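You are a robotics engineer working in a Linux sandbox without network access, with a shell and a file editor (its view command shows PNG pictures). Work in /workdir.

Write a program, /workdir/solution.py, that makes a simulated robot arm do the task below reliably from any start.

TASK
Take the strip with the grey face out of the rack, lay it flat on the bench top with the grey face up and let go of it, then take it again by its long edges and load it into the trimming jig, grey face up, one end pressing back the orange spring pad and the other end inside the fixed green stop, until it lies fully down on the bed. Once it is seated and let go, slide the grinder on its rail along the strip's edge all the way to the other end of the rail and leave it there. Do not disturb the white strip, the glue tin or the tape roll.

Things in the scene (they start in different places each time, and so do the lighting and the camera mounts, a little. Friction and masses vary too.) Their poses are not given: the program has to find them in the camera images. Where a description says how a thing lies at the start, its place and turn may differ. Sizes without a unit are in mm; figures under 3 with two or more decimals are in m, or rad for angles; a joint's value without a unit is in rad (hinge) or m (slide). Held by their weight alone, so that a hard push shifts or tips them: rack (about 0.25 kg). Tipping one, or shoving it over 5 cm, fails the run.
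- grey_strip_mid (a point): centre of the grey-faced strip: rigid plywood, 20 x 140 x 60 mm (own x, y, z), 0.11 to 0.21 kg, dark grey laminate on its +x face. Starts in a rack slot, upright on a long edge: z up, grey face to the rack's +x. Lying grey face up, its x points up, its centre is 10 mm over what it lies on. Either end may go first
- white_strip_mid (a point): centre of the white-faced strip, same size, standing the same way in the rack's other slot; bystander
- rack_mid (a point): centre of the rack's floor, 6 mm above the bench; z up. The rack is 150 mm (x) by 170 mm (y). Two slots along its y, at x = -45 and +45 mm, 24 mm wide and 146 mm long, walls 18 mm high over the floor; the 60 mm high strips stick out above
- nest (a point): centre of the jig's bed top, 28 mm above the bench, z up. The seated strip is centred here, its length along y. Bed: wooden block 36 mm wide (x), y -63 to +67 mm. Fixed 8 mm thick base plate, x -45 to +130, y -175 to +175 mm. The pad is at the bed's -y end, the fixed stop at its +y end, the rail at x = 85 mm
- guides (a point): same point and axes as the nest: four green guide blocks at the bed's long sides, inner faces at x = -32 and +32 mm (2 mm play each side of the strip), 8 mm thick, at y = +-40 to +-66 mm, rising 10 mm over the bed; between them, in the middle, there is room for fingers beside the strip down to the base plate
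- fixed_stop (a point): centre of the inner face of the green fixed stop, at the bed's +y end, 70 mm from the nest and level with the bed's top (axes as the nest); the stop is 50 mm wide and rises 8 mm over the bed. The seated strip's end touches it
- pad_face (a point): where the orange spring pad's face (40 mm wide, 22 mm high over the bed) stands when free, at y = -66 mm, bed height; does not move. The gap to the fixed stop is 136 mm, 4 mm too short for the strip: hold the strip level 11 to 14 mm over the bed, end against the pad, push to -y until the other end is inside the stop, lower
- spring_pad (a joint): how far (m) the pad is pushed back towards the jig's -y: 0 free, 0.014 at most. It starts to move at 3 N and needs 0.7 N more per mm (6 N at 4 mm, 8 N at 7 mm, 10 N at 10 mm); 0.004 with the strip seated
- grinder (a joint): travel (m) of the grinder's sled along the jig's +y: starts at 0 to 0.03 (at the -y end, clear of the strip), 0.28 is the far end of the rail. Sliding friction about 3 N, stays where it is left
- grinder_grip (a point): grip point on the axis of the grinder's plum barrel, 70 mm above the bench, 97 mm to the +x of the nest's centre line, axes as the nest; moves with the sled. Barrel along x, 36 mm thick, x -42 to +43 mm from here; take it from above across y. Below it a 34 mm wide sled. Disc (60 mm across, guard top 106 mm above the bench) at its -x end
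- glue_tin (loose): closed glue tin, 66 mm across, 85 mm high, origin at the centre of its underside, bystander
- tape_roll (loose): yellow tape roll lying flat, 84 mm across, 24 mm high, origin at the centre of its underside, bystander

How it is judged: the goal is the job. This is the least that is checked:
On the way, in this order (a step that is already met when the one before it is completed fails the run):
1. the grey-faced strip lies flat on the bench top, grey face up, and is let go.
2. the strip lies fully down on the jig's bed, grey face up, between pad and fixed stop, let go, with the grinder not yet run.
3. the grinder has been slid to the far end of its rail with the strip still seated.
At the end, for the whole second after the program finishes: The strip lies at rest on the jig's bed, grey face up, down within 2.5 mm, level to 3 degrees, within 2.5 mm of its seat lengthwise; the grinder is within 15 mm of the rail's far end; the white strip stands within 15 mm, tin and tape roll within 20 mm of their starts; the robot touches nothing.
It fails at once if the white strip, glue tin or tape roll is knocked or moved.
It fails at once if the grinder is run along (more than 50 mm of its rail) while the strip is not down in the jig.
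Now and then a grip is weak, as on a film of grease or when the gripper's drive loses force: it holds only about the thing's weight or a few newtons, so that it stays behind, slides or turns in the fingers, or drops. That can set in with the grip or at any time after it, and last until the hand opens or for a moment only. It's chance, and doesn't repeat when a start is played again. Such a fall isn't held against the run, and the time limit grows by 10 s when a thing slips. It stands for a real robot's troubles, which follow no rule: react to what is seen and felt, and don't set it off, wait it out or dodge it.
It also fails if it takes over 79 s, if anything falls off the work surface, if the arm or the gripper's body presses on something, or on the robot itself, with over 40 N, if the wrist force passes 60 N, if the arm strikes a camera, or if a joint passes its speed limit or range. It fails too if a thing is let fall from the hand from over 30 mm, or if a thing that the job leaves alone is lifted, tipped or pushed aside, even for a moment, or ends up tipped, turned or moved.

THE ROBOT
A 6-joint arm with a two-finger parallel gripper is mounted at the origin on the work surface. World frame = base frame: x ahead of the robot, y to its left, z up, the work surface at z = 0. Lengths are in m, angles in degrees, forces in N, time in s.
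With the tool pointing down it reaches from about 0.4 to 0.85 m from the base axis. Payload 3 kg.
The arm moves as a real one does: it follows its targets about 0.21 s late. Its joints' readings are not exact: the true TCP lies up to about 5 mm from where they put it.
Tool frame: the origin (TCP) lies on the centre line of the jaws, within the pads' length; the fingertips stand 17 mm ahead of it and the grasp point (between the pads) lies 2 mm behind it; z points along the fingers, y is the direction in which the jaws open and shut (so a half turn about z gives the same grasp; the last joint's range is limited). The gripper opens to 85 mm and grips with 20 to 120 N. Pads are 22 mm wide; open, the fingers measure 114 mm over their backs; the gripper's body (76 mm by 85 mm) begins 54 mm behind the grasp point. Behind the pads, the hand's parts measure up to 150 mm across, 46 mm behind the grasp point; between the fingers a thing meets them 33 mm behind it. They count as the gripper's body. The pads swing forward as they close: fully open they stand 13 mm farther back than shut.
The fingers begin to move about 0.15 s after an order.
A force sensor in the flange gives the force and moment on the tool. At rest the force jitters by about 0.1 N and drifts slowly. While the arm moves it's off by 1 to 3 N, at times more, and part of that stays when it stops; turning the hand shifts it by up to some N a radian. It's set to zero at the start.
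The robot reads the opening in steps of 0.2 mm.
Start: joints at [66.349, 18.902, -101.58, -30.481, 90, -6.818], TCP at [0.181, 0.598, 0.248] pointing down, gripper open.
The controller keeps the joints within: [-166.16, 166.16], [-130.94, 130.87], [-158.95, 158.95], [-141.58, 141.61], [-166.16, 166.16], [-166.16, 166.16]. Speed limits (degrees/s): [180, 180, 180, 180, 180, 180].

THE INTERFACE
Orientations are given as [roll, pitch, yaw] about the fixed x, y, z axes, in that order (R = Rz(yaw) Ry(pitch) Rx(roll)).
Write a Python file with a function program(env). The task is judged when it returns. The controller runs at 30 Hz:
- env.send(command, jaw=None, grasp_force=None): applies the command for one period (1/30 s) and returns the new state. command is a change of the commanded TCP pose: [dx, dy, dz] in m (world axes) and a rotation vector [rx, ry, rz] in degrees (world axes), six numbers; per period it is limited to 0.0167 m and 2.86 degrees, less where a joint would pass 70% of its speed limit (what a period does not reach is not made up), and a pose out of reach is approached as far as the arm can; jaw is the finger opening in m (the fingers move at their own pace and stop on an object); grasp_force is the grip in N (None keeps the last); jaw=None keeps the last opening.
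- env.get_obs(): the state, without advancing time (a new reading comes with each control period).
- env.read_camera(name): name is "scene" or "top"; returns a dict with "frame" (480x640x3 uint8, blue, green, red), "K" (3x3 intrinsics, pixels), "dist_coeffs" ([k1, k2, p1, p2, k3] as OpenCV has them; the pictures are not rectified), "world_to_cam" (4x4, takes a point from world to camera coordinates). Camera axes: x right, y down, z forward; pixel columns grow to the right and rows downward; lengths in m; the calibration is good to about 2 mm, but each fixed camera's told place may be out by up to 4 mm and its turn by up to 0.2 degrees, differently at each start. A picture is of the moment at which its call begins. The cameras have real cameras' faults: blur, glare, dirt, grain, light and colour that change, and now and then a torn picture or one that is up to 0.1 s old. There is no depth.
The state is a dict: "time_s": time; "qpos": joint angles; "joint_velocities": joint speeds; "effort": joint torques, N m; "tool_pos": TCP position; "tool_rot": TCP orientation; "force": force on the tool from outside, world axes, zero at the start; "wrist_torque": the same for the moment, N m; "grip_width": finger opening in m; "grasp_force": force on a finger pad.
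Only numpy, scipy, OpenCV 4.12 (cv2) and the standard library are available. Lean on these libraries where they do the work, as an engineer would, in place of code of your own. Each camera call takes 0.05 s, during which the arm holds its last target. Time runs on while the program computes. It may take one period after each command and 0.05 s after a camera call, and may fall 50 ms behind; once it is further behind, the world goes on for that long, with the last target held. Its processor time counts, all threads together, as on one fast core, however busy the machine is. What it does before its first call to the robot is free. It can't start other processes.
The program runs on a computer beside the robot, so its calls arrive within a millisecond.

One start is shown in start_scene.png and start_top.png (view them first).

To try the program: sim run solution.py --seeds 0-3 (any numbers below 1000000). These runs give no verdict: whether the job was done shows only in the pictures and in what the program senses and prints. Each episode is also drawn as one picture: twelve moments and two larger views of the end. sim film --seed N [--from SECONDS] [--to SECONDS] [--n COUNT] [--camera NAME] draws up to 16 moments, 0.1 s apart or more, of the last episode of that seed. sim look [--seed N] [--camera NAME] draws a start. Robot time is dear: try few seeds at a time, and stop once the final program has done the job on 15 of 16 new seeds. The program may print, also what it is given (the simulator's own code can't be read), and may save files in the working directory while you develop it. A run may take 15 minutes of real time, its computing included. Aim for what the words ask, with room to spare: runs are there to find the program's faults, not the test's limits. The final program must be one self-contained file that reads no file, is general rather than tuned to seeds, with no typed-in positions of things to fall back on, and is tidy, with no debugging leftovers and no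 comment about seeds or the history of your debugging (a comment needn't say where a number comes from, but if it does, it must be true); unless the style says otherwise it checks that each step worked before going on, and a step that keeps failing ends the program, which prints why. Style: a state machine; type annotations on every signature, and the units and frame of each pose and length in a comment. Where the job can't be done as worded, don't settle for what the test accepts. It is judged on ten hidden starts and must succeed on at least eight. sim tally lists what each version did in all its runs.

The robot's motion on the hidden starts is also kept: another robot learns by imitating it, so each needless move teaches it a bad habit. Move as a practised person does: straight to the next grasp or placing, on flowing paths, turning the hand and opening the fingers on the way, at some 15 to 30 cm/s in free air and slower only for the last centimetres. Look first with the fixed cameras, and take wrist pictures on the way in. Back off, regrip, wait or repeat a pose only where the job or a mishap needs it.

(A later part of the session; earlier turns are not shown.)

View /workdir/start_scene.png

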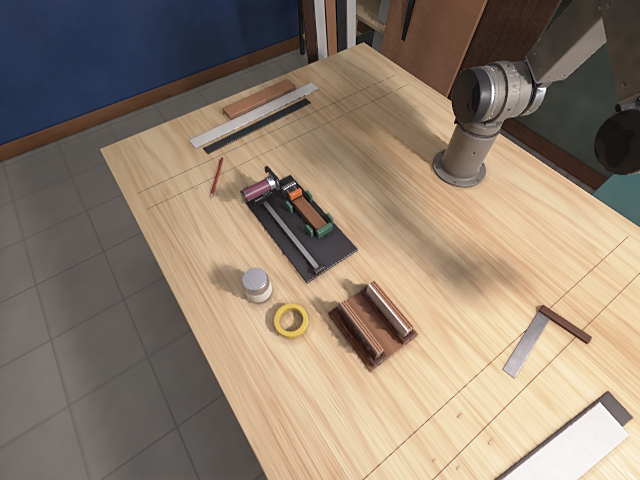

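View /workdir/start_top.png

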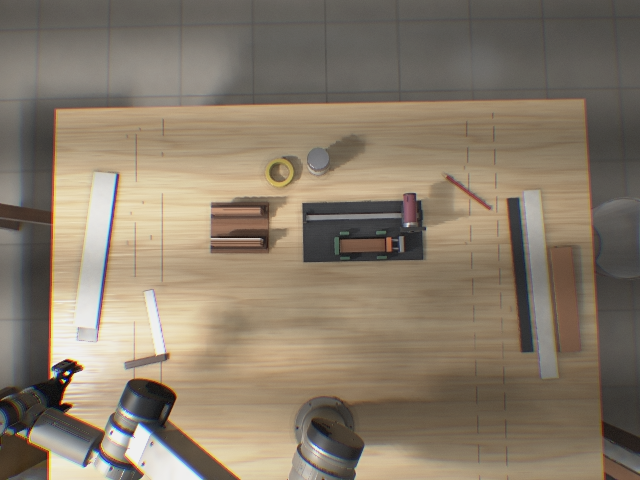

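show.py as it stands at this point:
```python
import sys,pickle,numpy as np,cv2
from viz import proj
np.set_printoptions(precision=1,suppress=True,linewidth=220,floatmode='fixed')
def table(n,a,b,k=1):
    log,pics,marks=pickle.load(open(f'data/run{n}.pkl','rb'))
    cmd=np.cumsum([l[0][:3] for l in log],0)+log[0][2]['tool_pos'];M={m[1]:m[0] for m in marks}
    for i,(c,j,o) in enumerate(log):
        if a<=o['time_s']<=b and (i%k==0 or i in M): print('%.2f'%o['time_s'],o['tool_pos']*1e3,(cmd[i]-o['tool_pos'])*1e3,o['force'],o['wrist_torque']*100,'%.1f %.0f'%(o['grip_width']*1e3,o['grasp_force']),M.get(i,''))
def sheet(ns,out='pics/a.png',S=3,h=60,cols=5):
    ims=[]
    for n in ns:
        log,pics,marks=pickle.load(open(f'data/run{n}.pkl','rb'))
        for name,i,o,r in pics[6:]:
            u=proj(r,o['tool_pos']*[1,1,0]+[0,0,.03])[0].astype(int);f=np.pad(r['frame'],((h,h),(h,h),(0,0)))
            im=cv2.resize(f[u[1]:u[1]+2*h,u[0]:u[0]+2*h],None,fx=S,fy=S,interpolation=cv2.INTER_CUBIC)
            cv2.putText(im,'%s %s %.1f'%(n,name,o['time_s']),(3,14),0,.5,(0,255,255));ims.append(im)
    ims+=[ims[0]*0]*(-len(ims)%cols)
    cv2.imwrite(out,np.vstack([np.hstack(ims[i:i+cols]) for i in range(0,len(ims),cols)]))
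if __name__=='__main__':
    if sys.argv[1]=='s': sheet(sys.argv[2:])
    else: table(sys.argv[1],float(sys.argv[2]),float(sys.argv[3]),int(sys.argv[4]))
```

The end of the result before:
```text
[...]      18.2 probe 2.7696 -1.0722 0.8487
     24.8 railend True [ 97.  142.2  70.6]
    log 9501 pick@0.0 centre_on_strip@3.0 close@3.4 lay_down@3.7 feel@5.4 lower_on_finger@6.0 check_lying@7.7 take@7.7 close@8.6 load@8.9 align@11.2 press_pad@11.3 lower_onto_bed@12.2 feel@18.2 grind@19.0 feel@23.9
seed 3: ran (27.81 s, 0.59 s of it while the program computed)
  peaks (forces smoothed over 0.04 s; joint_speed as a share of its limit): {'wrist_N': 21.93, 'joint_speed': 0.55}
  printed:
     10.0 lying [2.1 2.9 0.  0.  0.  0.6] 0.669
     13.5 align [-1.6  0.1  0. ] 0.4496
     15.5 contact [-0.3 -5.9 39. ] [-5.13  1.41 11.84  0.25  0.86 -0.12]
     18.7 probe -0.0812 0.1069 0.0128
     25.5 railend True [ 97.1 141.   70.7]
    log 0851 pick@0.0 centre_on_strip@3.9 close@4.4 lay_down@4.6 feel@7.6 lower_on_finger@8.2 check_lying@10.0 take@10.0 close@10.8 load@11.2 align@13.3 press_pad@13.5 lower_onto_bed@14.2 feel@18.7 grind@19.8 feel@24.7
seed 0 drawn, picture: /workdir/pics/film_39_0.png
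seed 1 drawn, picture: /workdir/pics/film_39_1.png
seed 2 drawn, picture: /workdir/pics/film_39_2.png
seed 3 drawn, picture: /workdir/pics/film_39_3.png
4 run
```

```bash
cd /workdir; python3 show.py 4700 3.2 5 1; python3 show.py 0851 13.4 18.8 2; python3 show.py 9501 5.3 7.2 1;  python3 show.py s 6424 9501 0851
```

View /workdir/pics/film_39_3.png

View /workdir/pics/a.png

```text
3.23 [561.6 412.8  63.3] [ 0.1 -0.2 -2.6] [2.8 3.3 0.0] [ 1.9 -1.4 -4.4] 43.9 0 
3.26 [561.7 412.7  62.8] [ 0.1 -0.2 -2.1] [2.8 3.4 0.1] [ 1.7 -2.1 -5.1] 43.9 0 
3.29 [561.7 412.7  62.4] [ 0.0 -0.2 -1.7] [ 2.7  3.7 -0.0] [ 2.2 -0.3 -4.3] 43.9 0 
3.33 [561.8 412.7  62.2] [-0.1 -0.1 -1.5] [2.0 3.4 0.4] [ 1.5 -0.6 -3.9] 43.9 0 
3.36 [561.8 412.7  62.0] [-0.1 -0.1 -1.3] [1.6 3.5 0.2] [ 1.9 -1.5 -2.6] 43.9 0 centre_on_strip
3.39 [561.8 412.6  61.8] [-0.1 -0.1 -1.1] [2.0 3.3 0.3] [ 2.7 -1.5 -3.6] 43.9 0 
3.42 [561.9 412.6  61.7] [-0.1 -0.1 -1.0] [2.2 3.7 0.5] [ 2.1 -1.0 -2.3] 43.9 0 
3.46 [561.9 412.6  61.6] [-0.1 -0.1 -0.9] [2.0 3.0 0.7] [ 2.1 -1.6 -3.6] 43.9 0 
3.49 [561.9 412.6  61.5] [-0.2 -0.1 -0.9] [2.3 3.3 0.3] [ 2.0 -0.4 -4.2] 42.8 0 
3.52 [561.9 412.6  61.5] [-0.2 -0.0 -0.8] [2.2 3.3 0.5] [ 2.5 -1.8 -3.1] 40.9 0 
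3.56 [561.9 412.6  61.4] [-0.2 -0.0 -0.7] [2.3 3.3 0.2] [ 1.5 -1.2 -4.2] 38.9 0 
3.59 [561.9 412.6  61.4] [-0.2 -0.0 -0.7] [2.3 3.7 0.1] [ 1.9 -1.3 -3.6] 36.9 0 
3.62 [561.9 412.6  61.4] [-0.2 -0.1 -0.7] [2.4 3.3 0.1] [ 0.9 -2.3 -4.7] 34.9 0 
3.66 [561.8 412.8  61.4] [-0.1 -0.2 -0.7] [ 2.0  3.3 -0.2] [ 2.2 -2.0 -4.2] 32.9 0 
3.69 [561.8 412.8  61.4] [-0.1 -0.3 -0.7] [2.2 3.3 0.2] [ 1.6 -1.8 -4.2] 30.9 0 
3.73 [561.8 412.8  61.3] [-0.1 -0.2 -0.7] [2.4 3.5 0.2] [ 0.9 -1.4 -4.1] 28.9 0 
3.76 [561.8 412.8  61.3] [-0.1 -0.3 -0.6] [ 2.1  3.3 -0.1] [ 1.9 -1.5 -3.6] 27.4 0 
3.79 [561.8 412.8  61.3] [-0.0 -0.3 -0.6] [2.3 3.8 0.1] [ 1.6 -1.0 -3.8] 27.1 0 
3.83 [561.8 412.8  61.3] [-0.1 -0.3 -0.6] [ 2.2  3.5 -0.0] [ 2.3 -0.9 -4.3] 27.1 0 close
3.86 [561.8 412.8  61.3] [-0.1 -0.3 -0.6] [2.3 3.8 0.2] [ 3.0 -0.3 -3.6] 27.1 0 
3.89 [561.8 412.8  61.3] [-0.1 -0.2 -0.6] [2.4 3.4 0.2] [ 1.9 -1.5 -4.3] 27.1 0 
3.92 [561.8 412.8  61.3] [-0.1 -0.2 -0.6] [2.3 3.3 0.3] [ 1.6 -1.5 -3.9] 27.1 0 
3.96 [561.8 412.8  61.3] [-0.1 -0.3 -0.6] [3.9 4.4 1.1] [ 21.9 -47.0  -5.7] 25.6 1 
3.99 [561.9 412.8  61.4] [-0.2 -0.3 -0.7] [4.2 3.4 2.0] [  5.7 -46.8  -5.5] 21.0 1 
4.03 [562.0 412.9  61.5] [-0.2 -0.4 -0.8] [1.6 2.9 1.3] [-7.2 -3.0 -4.3] 19.4 31 
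4.06 [562.0 412.9  61.5] [-0.3 -0.4 -0.8] [2.3 3.4 1.2] [-5.4  0.2 -3.8] 19.4 31 lay_down
4.09 [562.0 412.9  61.5] [-0.2 -0.4 -0.5] [2.0 3.6 1.2] [-4.7  1.0 -3.9] 19.4 31 
4.12 [562.0 412.9  61.5] [-0.2 -0.4  0.2] [1.8 3.2 1.0] [-3.9  0.9 -3.8] 19.4 31 
4.16 [562.0 412.9  61.5] [-0.2 -0.4  1.5] [1.8 3.3 1.3] [-2.9  2.5 -3.0] 19.4 31 
4.19 [562.0 412.9  61.5] [-0.3 -0.4  3.6] [2.0 3.6 1.4] [ 8.9 -6.3 -7.5] 19.4 30 
4.22 [562.0 412.9  61.5] [-0.3 -0.4  6.5] [2.3 4.0 1.2] [10.5 -8.4 -8.7] 19.4 30 
4.26 [561.9 412.9  61.5] [-0.2 -0.4 10.2] [ 2.8  3.9 -0.5] [ 15.7 -21.4  -9.4] 19.7 16 
4.29 [562.0 412.9  61.5] [-0.2 -0.6 14.4] [ 2.7  4.1 -0.5] [ 12.5 -20.9  -8.9] 19.7 12 
4.33 [562.0 412.9  61.8] [-0.2 -1.2 18.5] [ 2.4  3.7 -2.2] [  5.3 -14.4  -8.8] 19.9 11 
4.36 [561.9 412.9  63.1] [ 0.1 -2.7 21.3] [ 3.8  3.9 -1.5] [  9.9 -29.3  -8.7] 19.9 11 
4.39 [561.8 412.8  65.2] [ 0.6 -5.3 22.7] [ 2.8  3.3 -1.3] [  8.0 -22.6  -8.5] 19.9 10 
4.42 [561.9 412.8  68.5] [ 1.1 -9.5 22.1] [ 1.9  2.1 -1.3] [ 0.6  0.2 -5.4] 19.9 9 
4.46 [562.6 413.0  72.7] [  1.2 -15.3  19.7] [ 1.2  3.3 -1.5] [-0.5 10.4 -4.1] 19.9 8 
4.49 [563.8 412.8  77.8] [  0.9 -22.2  15.8] [3.0 5.3 1.1] [ 8.0 -2.7 -4.7] 19.9 6 
4.53 [564.1 411.3  81.5] [  1.8 -28.8  12.5] [4.8 5.4 1.5] [ 12.8 -13.0  -3.7] 19.9 5 
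4.56 [563.4 408.4  83.7] [  3.7 -34.8  10.5] [ 2.7  4.8 -0.1] [13.8  0.1 -3.7] 19.5 7 
4.59 [563.6 404.5  85.7] [  4.8 -40.1   8.4] [ 2.0  4.0 -0.1] [13.2  2.3 -2.3] 19.2 9 
4.62 [564.4 399.8  87.8] [  5.2 -44.6   6.2] [3.8 4.0 0.5] [ 6.5  1.0 -3.7] 14.9 0 
13.49 [510.0 -77.7  62.7] [ 0.5 -1.5 -0.9] [-2.0 -3.1 -1.7] [-5.0  2.2 -1.3] 58.3 75 press_pad
13.53 [510.0 -77.6  62.6] [ 0.9 -3.0 -0.9] [-2.1 -3.1 -1.9] [-2.8  2.7 -0.3] 58.3 75 
13.59 [510.3 -77.7  62.6] [ 1.1 -5.6 -1.1] [-2.3 -3.5 -2.7] [-5.4  3.7  0.1] 58.3 75 
13.66 [511.1 -77.9  62.7] [ 0.5 -8.1 -1.4] [-2.2 -2.9 -1.6] [-4.7  2.6 -0.5] 58.3 75 
13.72 [511.9 -78.2  62.7] [ -0.6 -10.4  -1.6] [-2.4 -1.9 -2.1] [ 5.7  1.5 -1.9] 58.3 75 
13.79 [512.4 -80.0  62.7] [ -1.7 -11.3  -1.8] [-2.6 -3.1 -0.8] [-2.7  2.6 -2.5] 58.3 75 
13.86 [512.5 -82.7  62.6] [ -2.3 -11.2  -1.9] [-2.3 -3.3 -2.2] [-2.7  2.7 -1.4] 58.3 75 
13.93 [512.1 -85.9  62.3] [ -2.3 -10.3  -1.8] [-2.0 -2.3 -2.2] [-3.4  2.5 -0.4] 58.3 75 
13.99 [511.4 -89.2  62.0] [-1.9 -8.9 -1.7] [-1.3  1.2 -1.2] [ 66.3 -19.7  -2.0] 58.3 75 
14.06 [510.9 -91.8  61.7] [-1.4 -7.5 -1.6] [-2.1  2.6 -0.8] [ 88.8 -24.8  -2.8] 58.3 75 
14.12 [510.5 -94.1  61.4] [-0.8 -6.1 -1.5] [-1.2  4.3 -1.0] [114.7 -27.5  -3.9] 58.3 75 
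14.19 [510.3 -95.9  61.1] [-0.4 -5.0 -1.4] [-0.7  5.1 -0.5] [135.0 -19.1  -9.5] 58.3 75 
14.22 [510.2 -96.6  61.0] [-0.3 -4.3 -1.6] [-1.0  5.2 -0.1] [144.8 -10.8 -13.5] 58.3 75 lower_onto_bed
14.26 [510.2 -97.2  60.8] [-0.2 -3.7 -1.9] [-1.9  6.0 -0.5] [151.9  -5.2 -16.4] 58.3 75 
14.32 [510.1 -98.0  60.4] [-0.0 -2.8 -2.2] [-1.7  6.6 -0.3] [162.4  -4.0 -18.4] 58.3 75 
14.39 [510.0 -98.5  59.7] [ 0.2 -2.4 -2.2] [-1.5  6.5  0.1] [166.5 -10.8 -16.6] 58.3 75 
14.46 [509.8 -98.7  58.8] [ 0.4 -2.2 -2.0] [-1.0  7.0  0.0] [169.9 -14.9 -15.0] 58.3 75 
14.53 [509.5 -98.7  57.7] [ 0.9 -2.2 -1.7] [-0.9  7.5 -0.2] [169.5 -17.9 -14.3] 58.3 75 
14.59 [509.5 -98.8  57.0] [ 1.1 -2.1 -1.7] [-2.7  7.2  0.3] [171.5   8.7 -24.9] 58.3 75 
14.66 [509.7 -98.9  56.3] [ 1.0 -2.1 -1.7] [-2.8  7.0 -0.0] [172.2   6.9 -23.6] 58.3 75 
14.72 [509.8 -98.9  55.5] [ 0.9 -2.0 -1.7] [-2.9  7.2  0.3] [172.5   6.9 -24.8] 58.3 75 
14.79 [509.9 -98.9  54.8] [ 0.7 -2.0 -1.7] [-2.6  7.2 -0.1] [171.4   4.2 -22.5] 58.3 75 
14.86 [510.0 -99.0  54.1] [ 0.6 -1.9 -1.7] [-1.9  6.3  0.3] [171.4   0.0 -22.0] 58.3 75 
14.93 [510.0 -99.0  53.4] [ 0.5 -1.9 -1.8] [-2.1  6.7  0.2] [170.8  -3.2 -21.4] 58.3 75 
14.99 [510.0 -99.0  52.7] [ 0.5 -1.9 -1.8] [-1.8  6.9  0.1] [172.1  -5.6 -19.7] 58.3 75 
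15.06 [510.0 -99.0  52.0] [ 0.4 -1.9 -1.8] [-2.1  6.4  0.4] [170.9  -5.3 -20.6] 58.3 75 
15.12 [509.9 -99.0  51.3] [ 0.5 -1.9 -1.8] [-1.5  6.3  0.3] [169.7  -7.0 -18.5] 58.3 75 
15.19 [509.9 -99.0  50.5] [ 0.5 -1.9 -1.8] [-1.0  6.8  0.5] [169.9  -8.5 -18.4] 58.3 75 
15.26 [509.9 -98.9  49.8] [ 0.6 -2.0 -1.8] [-1.6  6.9  0.5] [168.9  -9.9 -18.6] 58.3 75 
15.32 [509.8 -98.9  49.0] [ 0.7 -2.0 -1.8] [-1.5  6.9  0.7] [169.8 -11.2 -17.1] 58.3 75 
15.39 [509.8 -98.9  48.2] [ 0.8 -2.0 -1.7] [-0.9  7.0  0.5] [169.2 -12.9 -17.0] 58.3 75 
15.46 [510.0 -99.0  47.9] [-0.2  0.1  0.5] [-9.1  8.5 16.4] [207.6 109.7 -38.6] 58.3 77 
15.49 [510.2 -99.0  47.9] [-0.3  0.1  0.5] [-10.0   8.7  19.5] [216.3 123.0 -38.2] 58.3 78 contact
15.53 [510.3 -99.1  47.9] [-0.4  0.1  0.5] [-8.6  8.7 15.2] [209.9 106.4 -38.2] 58.3 77 
15.59 [510.3 -99.1  47.9] [-0.4  0.1  0.8] [-8.8  8.2 14.8] [210.7 106.1 -38.2] 58.3 77 
15.66 [510.3 -99.1  47.9] [-0.4  0.2  1.4] [-8.6  8.2 15.0] [209.1 105.9 -39.1] 58.3 77 
15.72 [510.2 -99.1  47.9] [-0.4  0.1  2.5] [-8.8  8.5 14.6] [210.0 107.0 -38.2] 58.3 77 
15.79 [510.3 -99.1  47.9] [-0.4  0.1  3.5] [-8.7  8.8 14.9] [209.7 105.4 -39.6] 58.3 77 
15.86 [510.2 -99.1  48.0] [-0.4  0.1  4.1] [-8.0  8.5 10.1] [206.3  92.2 -38.8] 58.3 77 
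15.93 [510.4 -99.1  48.5] [-0.6  0.2  3.9] [-2.8  6.7 -2.6] [190.3  17.1 -31.7] 58.3 75 
15.99 [510.3 -99.1  48.9] [-0.5  0.2  3.5] [-1.0  6.6 -4.1] [191.9 -20.7 -15.3] 58.3 76 
16.06 [510.3 -99.1  49.3] [-0.5  0.2  3.1] [-1.9  6.5 -4.0] [191.8  -8.4 -20.6] 58.3 76 
16.12 [510.4 -99.1  49.6] [-0.5  0.2  2.8] [-1.6  6.6 -4.0] [191.3  -8.4 -21.0] 58.3 76 
16.19 [510.4 -99.1  49.8] [-0.5  0.2  2.6] [-1.8  6.6 -3.8] [190.6  -8.5 -20.3] 58.3 76 
16.26 [510.4 -99.1  49.9] [-0.6  0.2  2.5] [-1.8  6.7 -3.4] [191.3  -8.3 -20.7] 58.3 76 
16.32 [510.4 -99.1  50.0] [-0.6  0.2  2.4] [-2.2  6.9 -3.7] [192.1  -9.4 -20.7] 58.3 76 
16.39 [510.4 -99.1  50.0] [-0.6  0.2  2.4] [-2.0  6.6 -3.6] [190.9  -8.4 -21.2] 58.3 76 
16.46 [510.4 -99.1  50.0] [-0.6  0.2  2.4] [-1.9  6.9 -3.7] [190.8  -8.9 -21.7] 58.3 76 
16.52 [510.4 -99.1  50.0] [-0.6  0.2  2.4] [-1.7  6.7 -3.9] [191.5  -9.6 -19.9] 58.3 76 
16.59 [510.4 -99.1  50.0] [-0.2  0.2  2.4] [-2.0  6.8 -3.7] [191.7 -10.8 -20.7] 58.3 76 
16.66 [510.4 -99.1  50.0] [0.1 0.1 2.4] [-1.3  6.6 -3.6] [190.4 -21.2 -15.7] 58.3 76 
16.73 [510.3 -99.1  50.0] [0.5 0.1 2.4] [-0.1  6.5 -3.3] [188.4 -42.8  -8.8] 58.3 76 
16.79 [510.3 -99.1  49.9] [0.9 0.0 2.5] [ 0.8  6.6 -3.0] [183.8 -62.8  -0.7] 58.3 76 
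16.86 [510.2 -99.0  49.8] [ 1.3 -0.0  2.6] [ 0.8  6.4 -2.3] [177.3 -60.7   0.1] 58.3 76 
16.93 [510.1 -99.0  49.6] [ 1.8 -0.1  2.8] [ 1.0  7.2 -1.3] [174.4 -62.1   0.5] 58.3 76 
16.99 [510.1 -99.0  49.6] [ 2.0 -0.0  2.8] [-3.4  6.9 -0.8] [177.4  26.6 -32.9] 58.3 76 
17.06 [510.3 -99.1  49.5] [-0.1  0.0 -0.0] [-4.3  7.2 -1.0] [180.2  42.9 -38.8] 58.3 76 
17.12 [510.4 -99.1  49.6] [-0.2  0.1 -0.0] [-4.3  6.8 -1.5] [183.6  42.4 -39.9] 58.3 76 
17.19 [510.4 -99.1  49.6] [-0.3  0.1  0.2] [-4.3  7.3 -1.2] [184.4  42.3 -39.3] 58.3 76 
17.26 [510.4 -99.1  49.6] [-0.3  0.1  0.9] [-4.4  7.2 -1.3] [183.1  43.9 -39.4] 58.3 76 
17.32 [510.4 -99.1  49.6] [-0.4  0.2  1.7] [-4.0  7.0 -1.5] [183.0  42.6 -39.6] 58.3 76 
17.39 [510.4 -99.1  49.6] [-0.5  0.2  2.4] [-4.4  7.3 -1.5] [184.0  42.1 -39.1] 58.3 76 
17.46 [510.4 -99.1  49.6] [-0.6  0.2  2.7] [-4.3  7.3 -1.4] [183.7  42.6 -39.9] 58.3 76 
17.52 [510.4 -99.1  49.6] [-0.6  0.2  2.8] [-4.1  7.3 -1.8] [183.4  42.7 -39.7] 58.3 76 
17.59 [510.4 -99.1  49.6] [-0.6  0.2  2.8] [-4.1  7.3 -1.5] [183.2  43.1 -39.3] 58.3 76 
17.66 [510.4 -99.1  49.6] [-0.6  0.2  2.8] [-4.5  7.1 -1.4] [183.8  43.9 -40.2] 58.3 76 
17.73 [510.4 -99.1  49.6] [-0.6  0.2  2.8] [-4.2  7.2 -1.5] [183.3  42.7 -39.3] 58.3 76 
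17.79 [510.4 -99.1  49.6] [-0.7  0.2  2.8] [-4.4  7.6 -1.5] [183.4  42.6 -40.2] 58.3 76 
17.86 [510.4 -99.1  49.6] [-1.1  0.2  2.8] [-4.2  7.0 -1.2] [184.3  42.5 -38.4] 58.3 76 
17.93 [510.4 -99.1  49.6] [-1.4  0.2  2.8] [-4.0  7.6 -1.3] [183.1  42.4 -39.5] 58.3 76 
17.99 [510.4 -99.1  49.6] [-1.7  0.3  2.8] [-4.4  7.5 -1.5] [183.9  42.0 -40.2] 58.3 76 
18.06 [510.4 -99.1  49.6] [-2.1  0.3  2.8] [-4.5  7.3 -1.5] [183.4  42.6 -39.1] 58.3 76 
18.12 [510.4 -99.1  49.6] [-2.4  0.3  2.8] [-4.5  7.4 -1.5] [184.5  43.6 -40.0] 58.3 76 
18.19 [510.5 -99.2  49.8] [-2.8  0.4  2.6] [-3.0  6.6 -2.9] [188.9  25.3 -34.1] 58.3 76 
18.26 [510.2 -99.0  49.9] [ 0.2 -0.0 -0.0] [ 1.5  6.8 -2.7] [181.8 -62.2  -0.2] 58.3 76 
18.32 [510.1 -99.0  49.9] [ 0.3 -0.1  0.0] [ 1.3  6.7 -2.0] [179.2 -55.7  -2.0] 58.3 76 
18.39 [510.1 -99.0  49.9] [ 0.2 -0.1  0.3] [ 1.4  6.1 -2.1] [178.5 -56.6  -1.8] 58.3 76 
18.46 [510.2 -99.1  50.0] [0.0 0.0 0.8] [-2.1  7.0 -2.9] [186.7   6.0 -26.5] 58.3 76 
18.52 [510.2 -99.0  50.1] [-0.2  0.1  1.5] [-2.3  7.0 -2.8] [188.6   9.8 -27.4] 58.3 76 
18.59 [510.2 -99.1  50.1] [-0.3  0.1  2.0] [-2.3  6.7 -2.9] [187.3  11.5 -27.3] 58.3 76 
18.66 [510.2 -99.0  50.1] [-0.4  0.1  2.3] [-2.3  6.7 -3.2] [187.6  10.0 -27.5] 58.3 76 
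18.73 [510.2 -99.1  50.1] [-0.4  0.1  2.3] [-2.0  6.8 -3.1] [188.1  10.0 -28.1] 58.3 76 
18.76 [510.2 -99.0  50.1] [-0.4  0.1  2.0] [-2.1  7.1 -3.3] [187.9  10.4 -26.7] 58.3 76 feel
18.79 [510.2 -99.0  50.1] [-0.4  0.1  1.7] [-2.3  7.0 -3.2] [187.8  10.3 -27.7] 58.3 76 
5.30 [526.0 214.5  60.7] [ 2.6 -1.8 -3.4] [-1.4  0.2 -1.1] [29.2 34.8 -1.9] 19.5 30 
5.33 [526.5 214.1  60.0] [ 2.1 -1.4 -2.7] [-1.2 -0.2 -0.9] [29.8 34.5 -1.3] 19.5 30 
5.37 [526.9 213.8  59.5] [ 1.7 -1.0 -2.2] [-1.7  0.3 -0.7] [30.9 34.5 -1.6] 19.5 30 
5.40 [527.3 213.5  59.1] [ 1.4 -0.8 -1.7] [-1.6  0.2 -0.2] [30.1 35.0 -1.2] 19.5 30 
5.43 [527.5 213.4  58.8] [ 1.2 -0.6 -1.9] [-1.5  0.3  0.0] [29.4 34.3 -0.7] 19.5 30 feel
5.47 [527.7 213.2  58.5] [ 1.0 -0.5 -2.2] [-1.4 -0.2 -0.2] [31.1 34.9 -1.1] 19.5 30 
5.50 [527.9 213.2  58.3] [ 0.8 -0.4 -2.5] [-1.9 -0.3 -0.3] [31.2 33.8 -1.6] 19.5 30 
5.53 [528.0 213.1  58.1] [ 0.7 -0.4 -2.7] [-1.8 -0.0 -0.1] [32.1 34.0 -1.3] 19.5 30 
5.57 [528.1 213.1  57.8] [ 0.5 -0.3 -2.9] [-1.5 -0.0 -0.1] [31.1 34.8 -0.4] 19.5 30 
5.60 [528.2 213.0  57.4] [ 0.4 -0.3 -3.1] [-1.4  0.2 -0.2] [30.9 34.9 -1.1] 19.5 30 
5.63 [528.3 213.0  57.1] [ 0.3 -0.3 -3.2] [-1.6 -0.3 -0.0] [31.3 35.7 -1.3] 19.5 30 
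5.67 [528.4 213.0  56.6] [ 0.3 -0.3 -3.3] [-1.2 -0.6 -0.4] [31.4 35.7 -0.9] 19.5 30 
5.70 [528.4 213.0  56.2] [ 0.2 -0.3 -3.4] [-1.0 -0.4  0.2] [30.9 35.2 -1.5] 19.5 30 
5.73 [528.5 213.0  55.8] [ 0.2 -0.3 -3.4] [-1.0 -0.7  0.1] [31.0 34.5 -1.3] 19.5 30 
5.77 [528.5 213.0  55.3] [ 0.2 -0.2 -3.4] [-1.2 -1.0  0.4] [31.8 34.5 -1.2] 19.5 30 
5.80 [528.6 213.0  54.8] [ 0.1 -0.2 -3.5] [-1.1 -0.5  0.1] [31.0 35.7 -1.4] 19.5 30 
5.83 [528.6 213.0  54.3] [ 0.1 -0.2 -3.5] [-1.2 -0.4  0.3] [31.4 36.1 -1.3] 19.5 30 
5.87 [528.6 213.0  53.9] [ 0.1 -0.2 -3.5] [-1.4 -1.0  0.0] [32.0 35.2 -1.9] 19.5 30 
5.90 [528.6 212.9  53.4] [ 0.0 -0.2 -3.6] [-2.1 -0.6  2.1] [19.7 23.1 -7.3] 19.5 30 
5.93 [528.8 212.9  53.2] [-0.1 -0.2 -3.8] [-3.2 -0.9  4.8] [11.1 11.4 -9.7] 19.5 30 
5.97 [529.0 212.8  53.1] [-0.2  0.0  0.4] [-4.2 -0.6  8.2] [ -5.3  -0.4 -16.1] 19.5 31 
6.00 [529.2 212.8  52.9] [-0.9  0.5 -0.3] [-4.8 -0.4 11.0] [-19.2  -7.0 -20.3] 19.5 31 lower_on_finger
6.03 [529.3 212.8  53.0] [-1.7  1.0 -1.0] [-4.1 -0.2  8.9] [-10.5  -3.1 -17.0] 19.5 31 
6.07 [529.3 212.8  53.0] [-2.3  1.5 -1.7] [-3.9 -0.5  9.2] [-13.8  -6.7 -16.0] 19.5 31 
6.10 [529.3 212.9  53.0] [-2.9  2.0 -2.4] [-3.8 -0.5  9.1] [-12.8  -7.4 -17.2] 19.5 31 
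6.13 [529.3 212.8  52.9] [-3.5  2.6 -3.1] [-1.4 -0.4  0.6] [21.8 26.9 -1.6] 20.9 0 
6.17 [529.3 212.8  52.9] [-4.1  3.1 -3.8] [-1.2 -0.3  1.4] [21.3 24.5 -1.3] 23.5 0 
6.20 [529.3 212.8  52.9] [-4.7  3.5 -4.6] [-0.6 -0.2  1.3] [20.7 23.9 -1.3] 26.1 0 
6.23 [529.2 212.8  52.7] [-5.1  4.1 -5.2] [-1.0 -0.8  1.5] [19.0 23.3 -1.1] 28.4 0 
6.27 [529.0 212.7  52.1] [-5.5  4.6 -5.5] [-0.7 -1.4  1.4] [21.4 23.7 -0.7] 30.9 0 
6.30 [528.7 212.6  51.4] [-5.8  5.2 -5.6] [-0.0 -0.9  0.9] [28.5 24.6  0.2] 33.2 0 
6.33 [528.3 212.8  50.5] [-5.9  5.4 -5.6] [-0.7 -1.0  0.4] [21.3 28.7 -2.8] 35.7 0 
6.37 [527.8 213.4  49.9] [-5.9  5.3 -5.9] [-0.9 -0.1  1.1] [22.1 26.0 -1.6] 38.1 0 
6.40 [527.3 214.2  49.3] [-5.9  4.9 -6.3] [-1.5 -1.0  1.0] [22.6 27.5 -2.9] 40.6 0 
6.43 [526.7 215.0  48.6] [-5.8  4.5 -6.5] [-0.9 -0.7  0.8] [25.3 30.2 -1.7] 42.9 0 
6.47 [526.0 215.8  47.8] [-5.6  4.2 -6.8] [-1.3 -0.1  0.8] [27.4 30.6 -1.6] 45.3 0 
6.50 [525.4 216.5  47.1] [-5.5  3.9 -7.0] [-1.4 -1.1  0.4] [26.5 30.5 -1.5] 47.8 0 
6.53 [524.7 217.2  46.2] [-5.3  3.5 -7.2] [ 0.1 -1.0  0.8] [27.6 30.5 -0.9] 50.1 0 
6.57 [524.0 217.9  45.3] [-5.0  3.2 -7.4] [-0.7 -0.3  0.3] [28.2 30.5 -0.9] 52.6 0 
6.60 [523.3 218.6  44.3] [-4.8  2.9 -7.5] [-1.7 -1.2  0.3] [26.7 31.1 -1.9] 54.9 0 
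6.63 [522.6 219.2  43.3] [-4.5  2.6 -7.6] [-1.7 -0.7  0.5] [26.8 30.6 -1.0] 57.3 0 
6.67 [521.9 219.7  42.2] [-3.5  1.8 -7.2] [-1.5 -0.9  0.1] [28.0 31.3 -1.0] 59.8 0 
6.70 [521.2 220.2  41.0] [-2.5  1.1 -6.8] [-0.5 -0.3  0.0] [29.7 32.2 -1.4] 62.1 0 
6.73 [520.6 220.6  39.9] [-1.5  0.4 -6.4] [-0.3 -0.2  0.1] [29.5 31.8 -0.6] 64.6 0 
6.77 [520.0 220.9  38.7] [-0.6 -0.1 -6.0] [-0.0  0.1  0.2] [29.9 32.5 -1.2] 67.0 0 
6.80 [519.5 220.9  37.6] [ 0.3 -0.4 -5.6] [-0.1  0.0  0.3] [28.8 32.4 -1.1] 69.5 0 
6.83 [519.0 220.9  36.5] [ 0.8 -0.4 -4.5] [-0.8 -0.2  1.1] [28.5 31.7 -0.8] 71.8 0 
6.87 [518.6 220.7  35.4] [ 1.2 -0.2 -3.4] [-0.7 -0.3  1.8] [21.8 25.4 -1.5] 74.1 0 
6.90 [518.2 220.5  34.4] [ 1.5 -0.0 -2.4] [-1.2 -0.3  1.4] [21.7 25.0 -1.8] 76.7 0 
6.93 [517.9 220.4  33.5] [ 1.7  0.2 -1.4] [-1.0 -0.3  1.8] [22.4 24.2 -1.2] 79.0 0 
6.97 [517.6 220.2  32.8] [ 1.8  0.5 -0.6] [-1.0 -0.4  1.3] [21.7 24.8 -1.0] 81.5 0 
7.00 [517.4 220.1  32.3] [1.5 1.0 0.3] [-0.8 -0.3  1.4] [21.5 24.8 -1.0] 83.8 0 
7.03 [517.3 220.1  32.0] [1.0 1.6 1.1] [-2.1 -0.8  0.9] [18.1 30.2 -3.9] 84.8 0 
7.07 [517.6 220.2  32.0] [-0.0  2.0  1.8] [-1.0 -0.7  1.2] [21.6 23.5 -0.5] 85.0 0 
7.10 [517.8 220.3  32.2] [-1.0  2.6  2.5] [-1.3 -0.5  1.4] [21.2 21.1 -0.9] 85.0 0 
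7.13 [517.9 220.3  32.2] [-1.6  3.1  3.4] [-1.4 -0.7  1.2] [21.0 24.0 -1.1] 85.0 0 
7.17 [517.8 220.3  32.2] [-2.0  3.4  4.3] [-1.2 -0.6  1.0] [22.0 23.5 -1.1] 85.0 0 
7.20 [518.1 220.6  32.9] [-2.4  3.2  4.4] [-1.4 -1.5  1.3] [16.0 23.3 -3.3] 85.0 0
```

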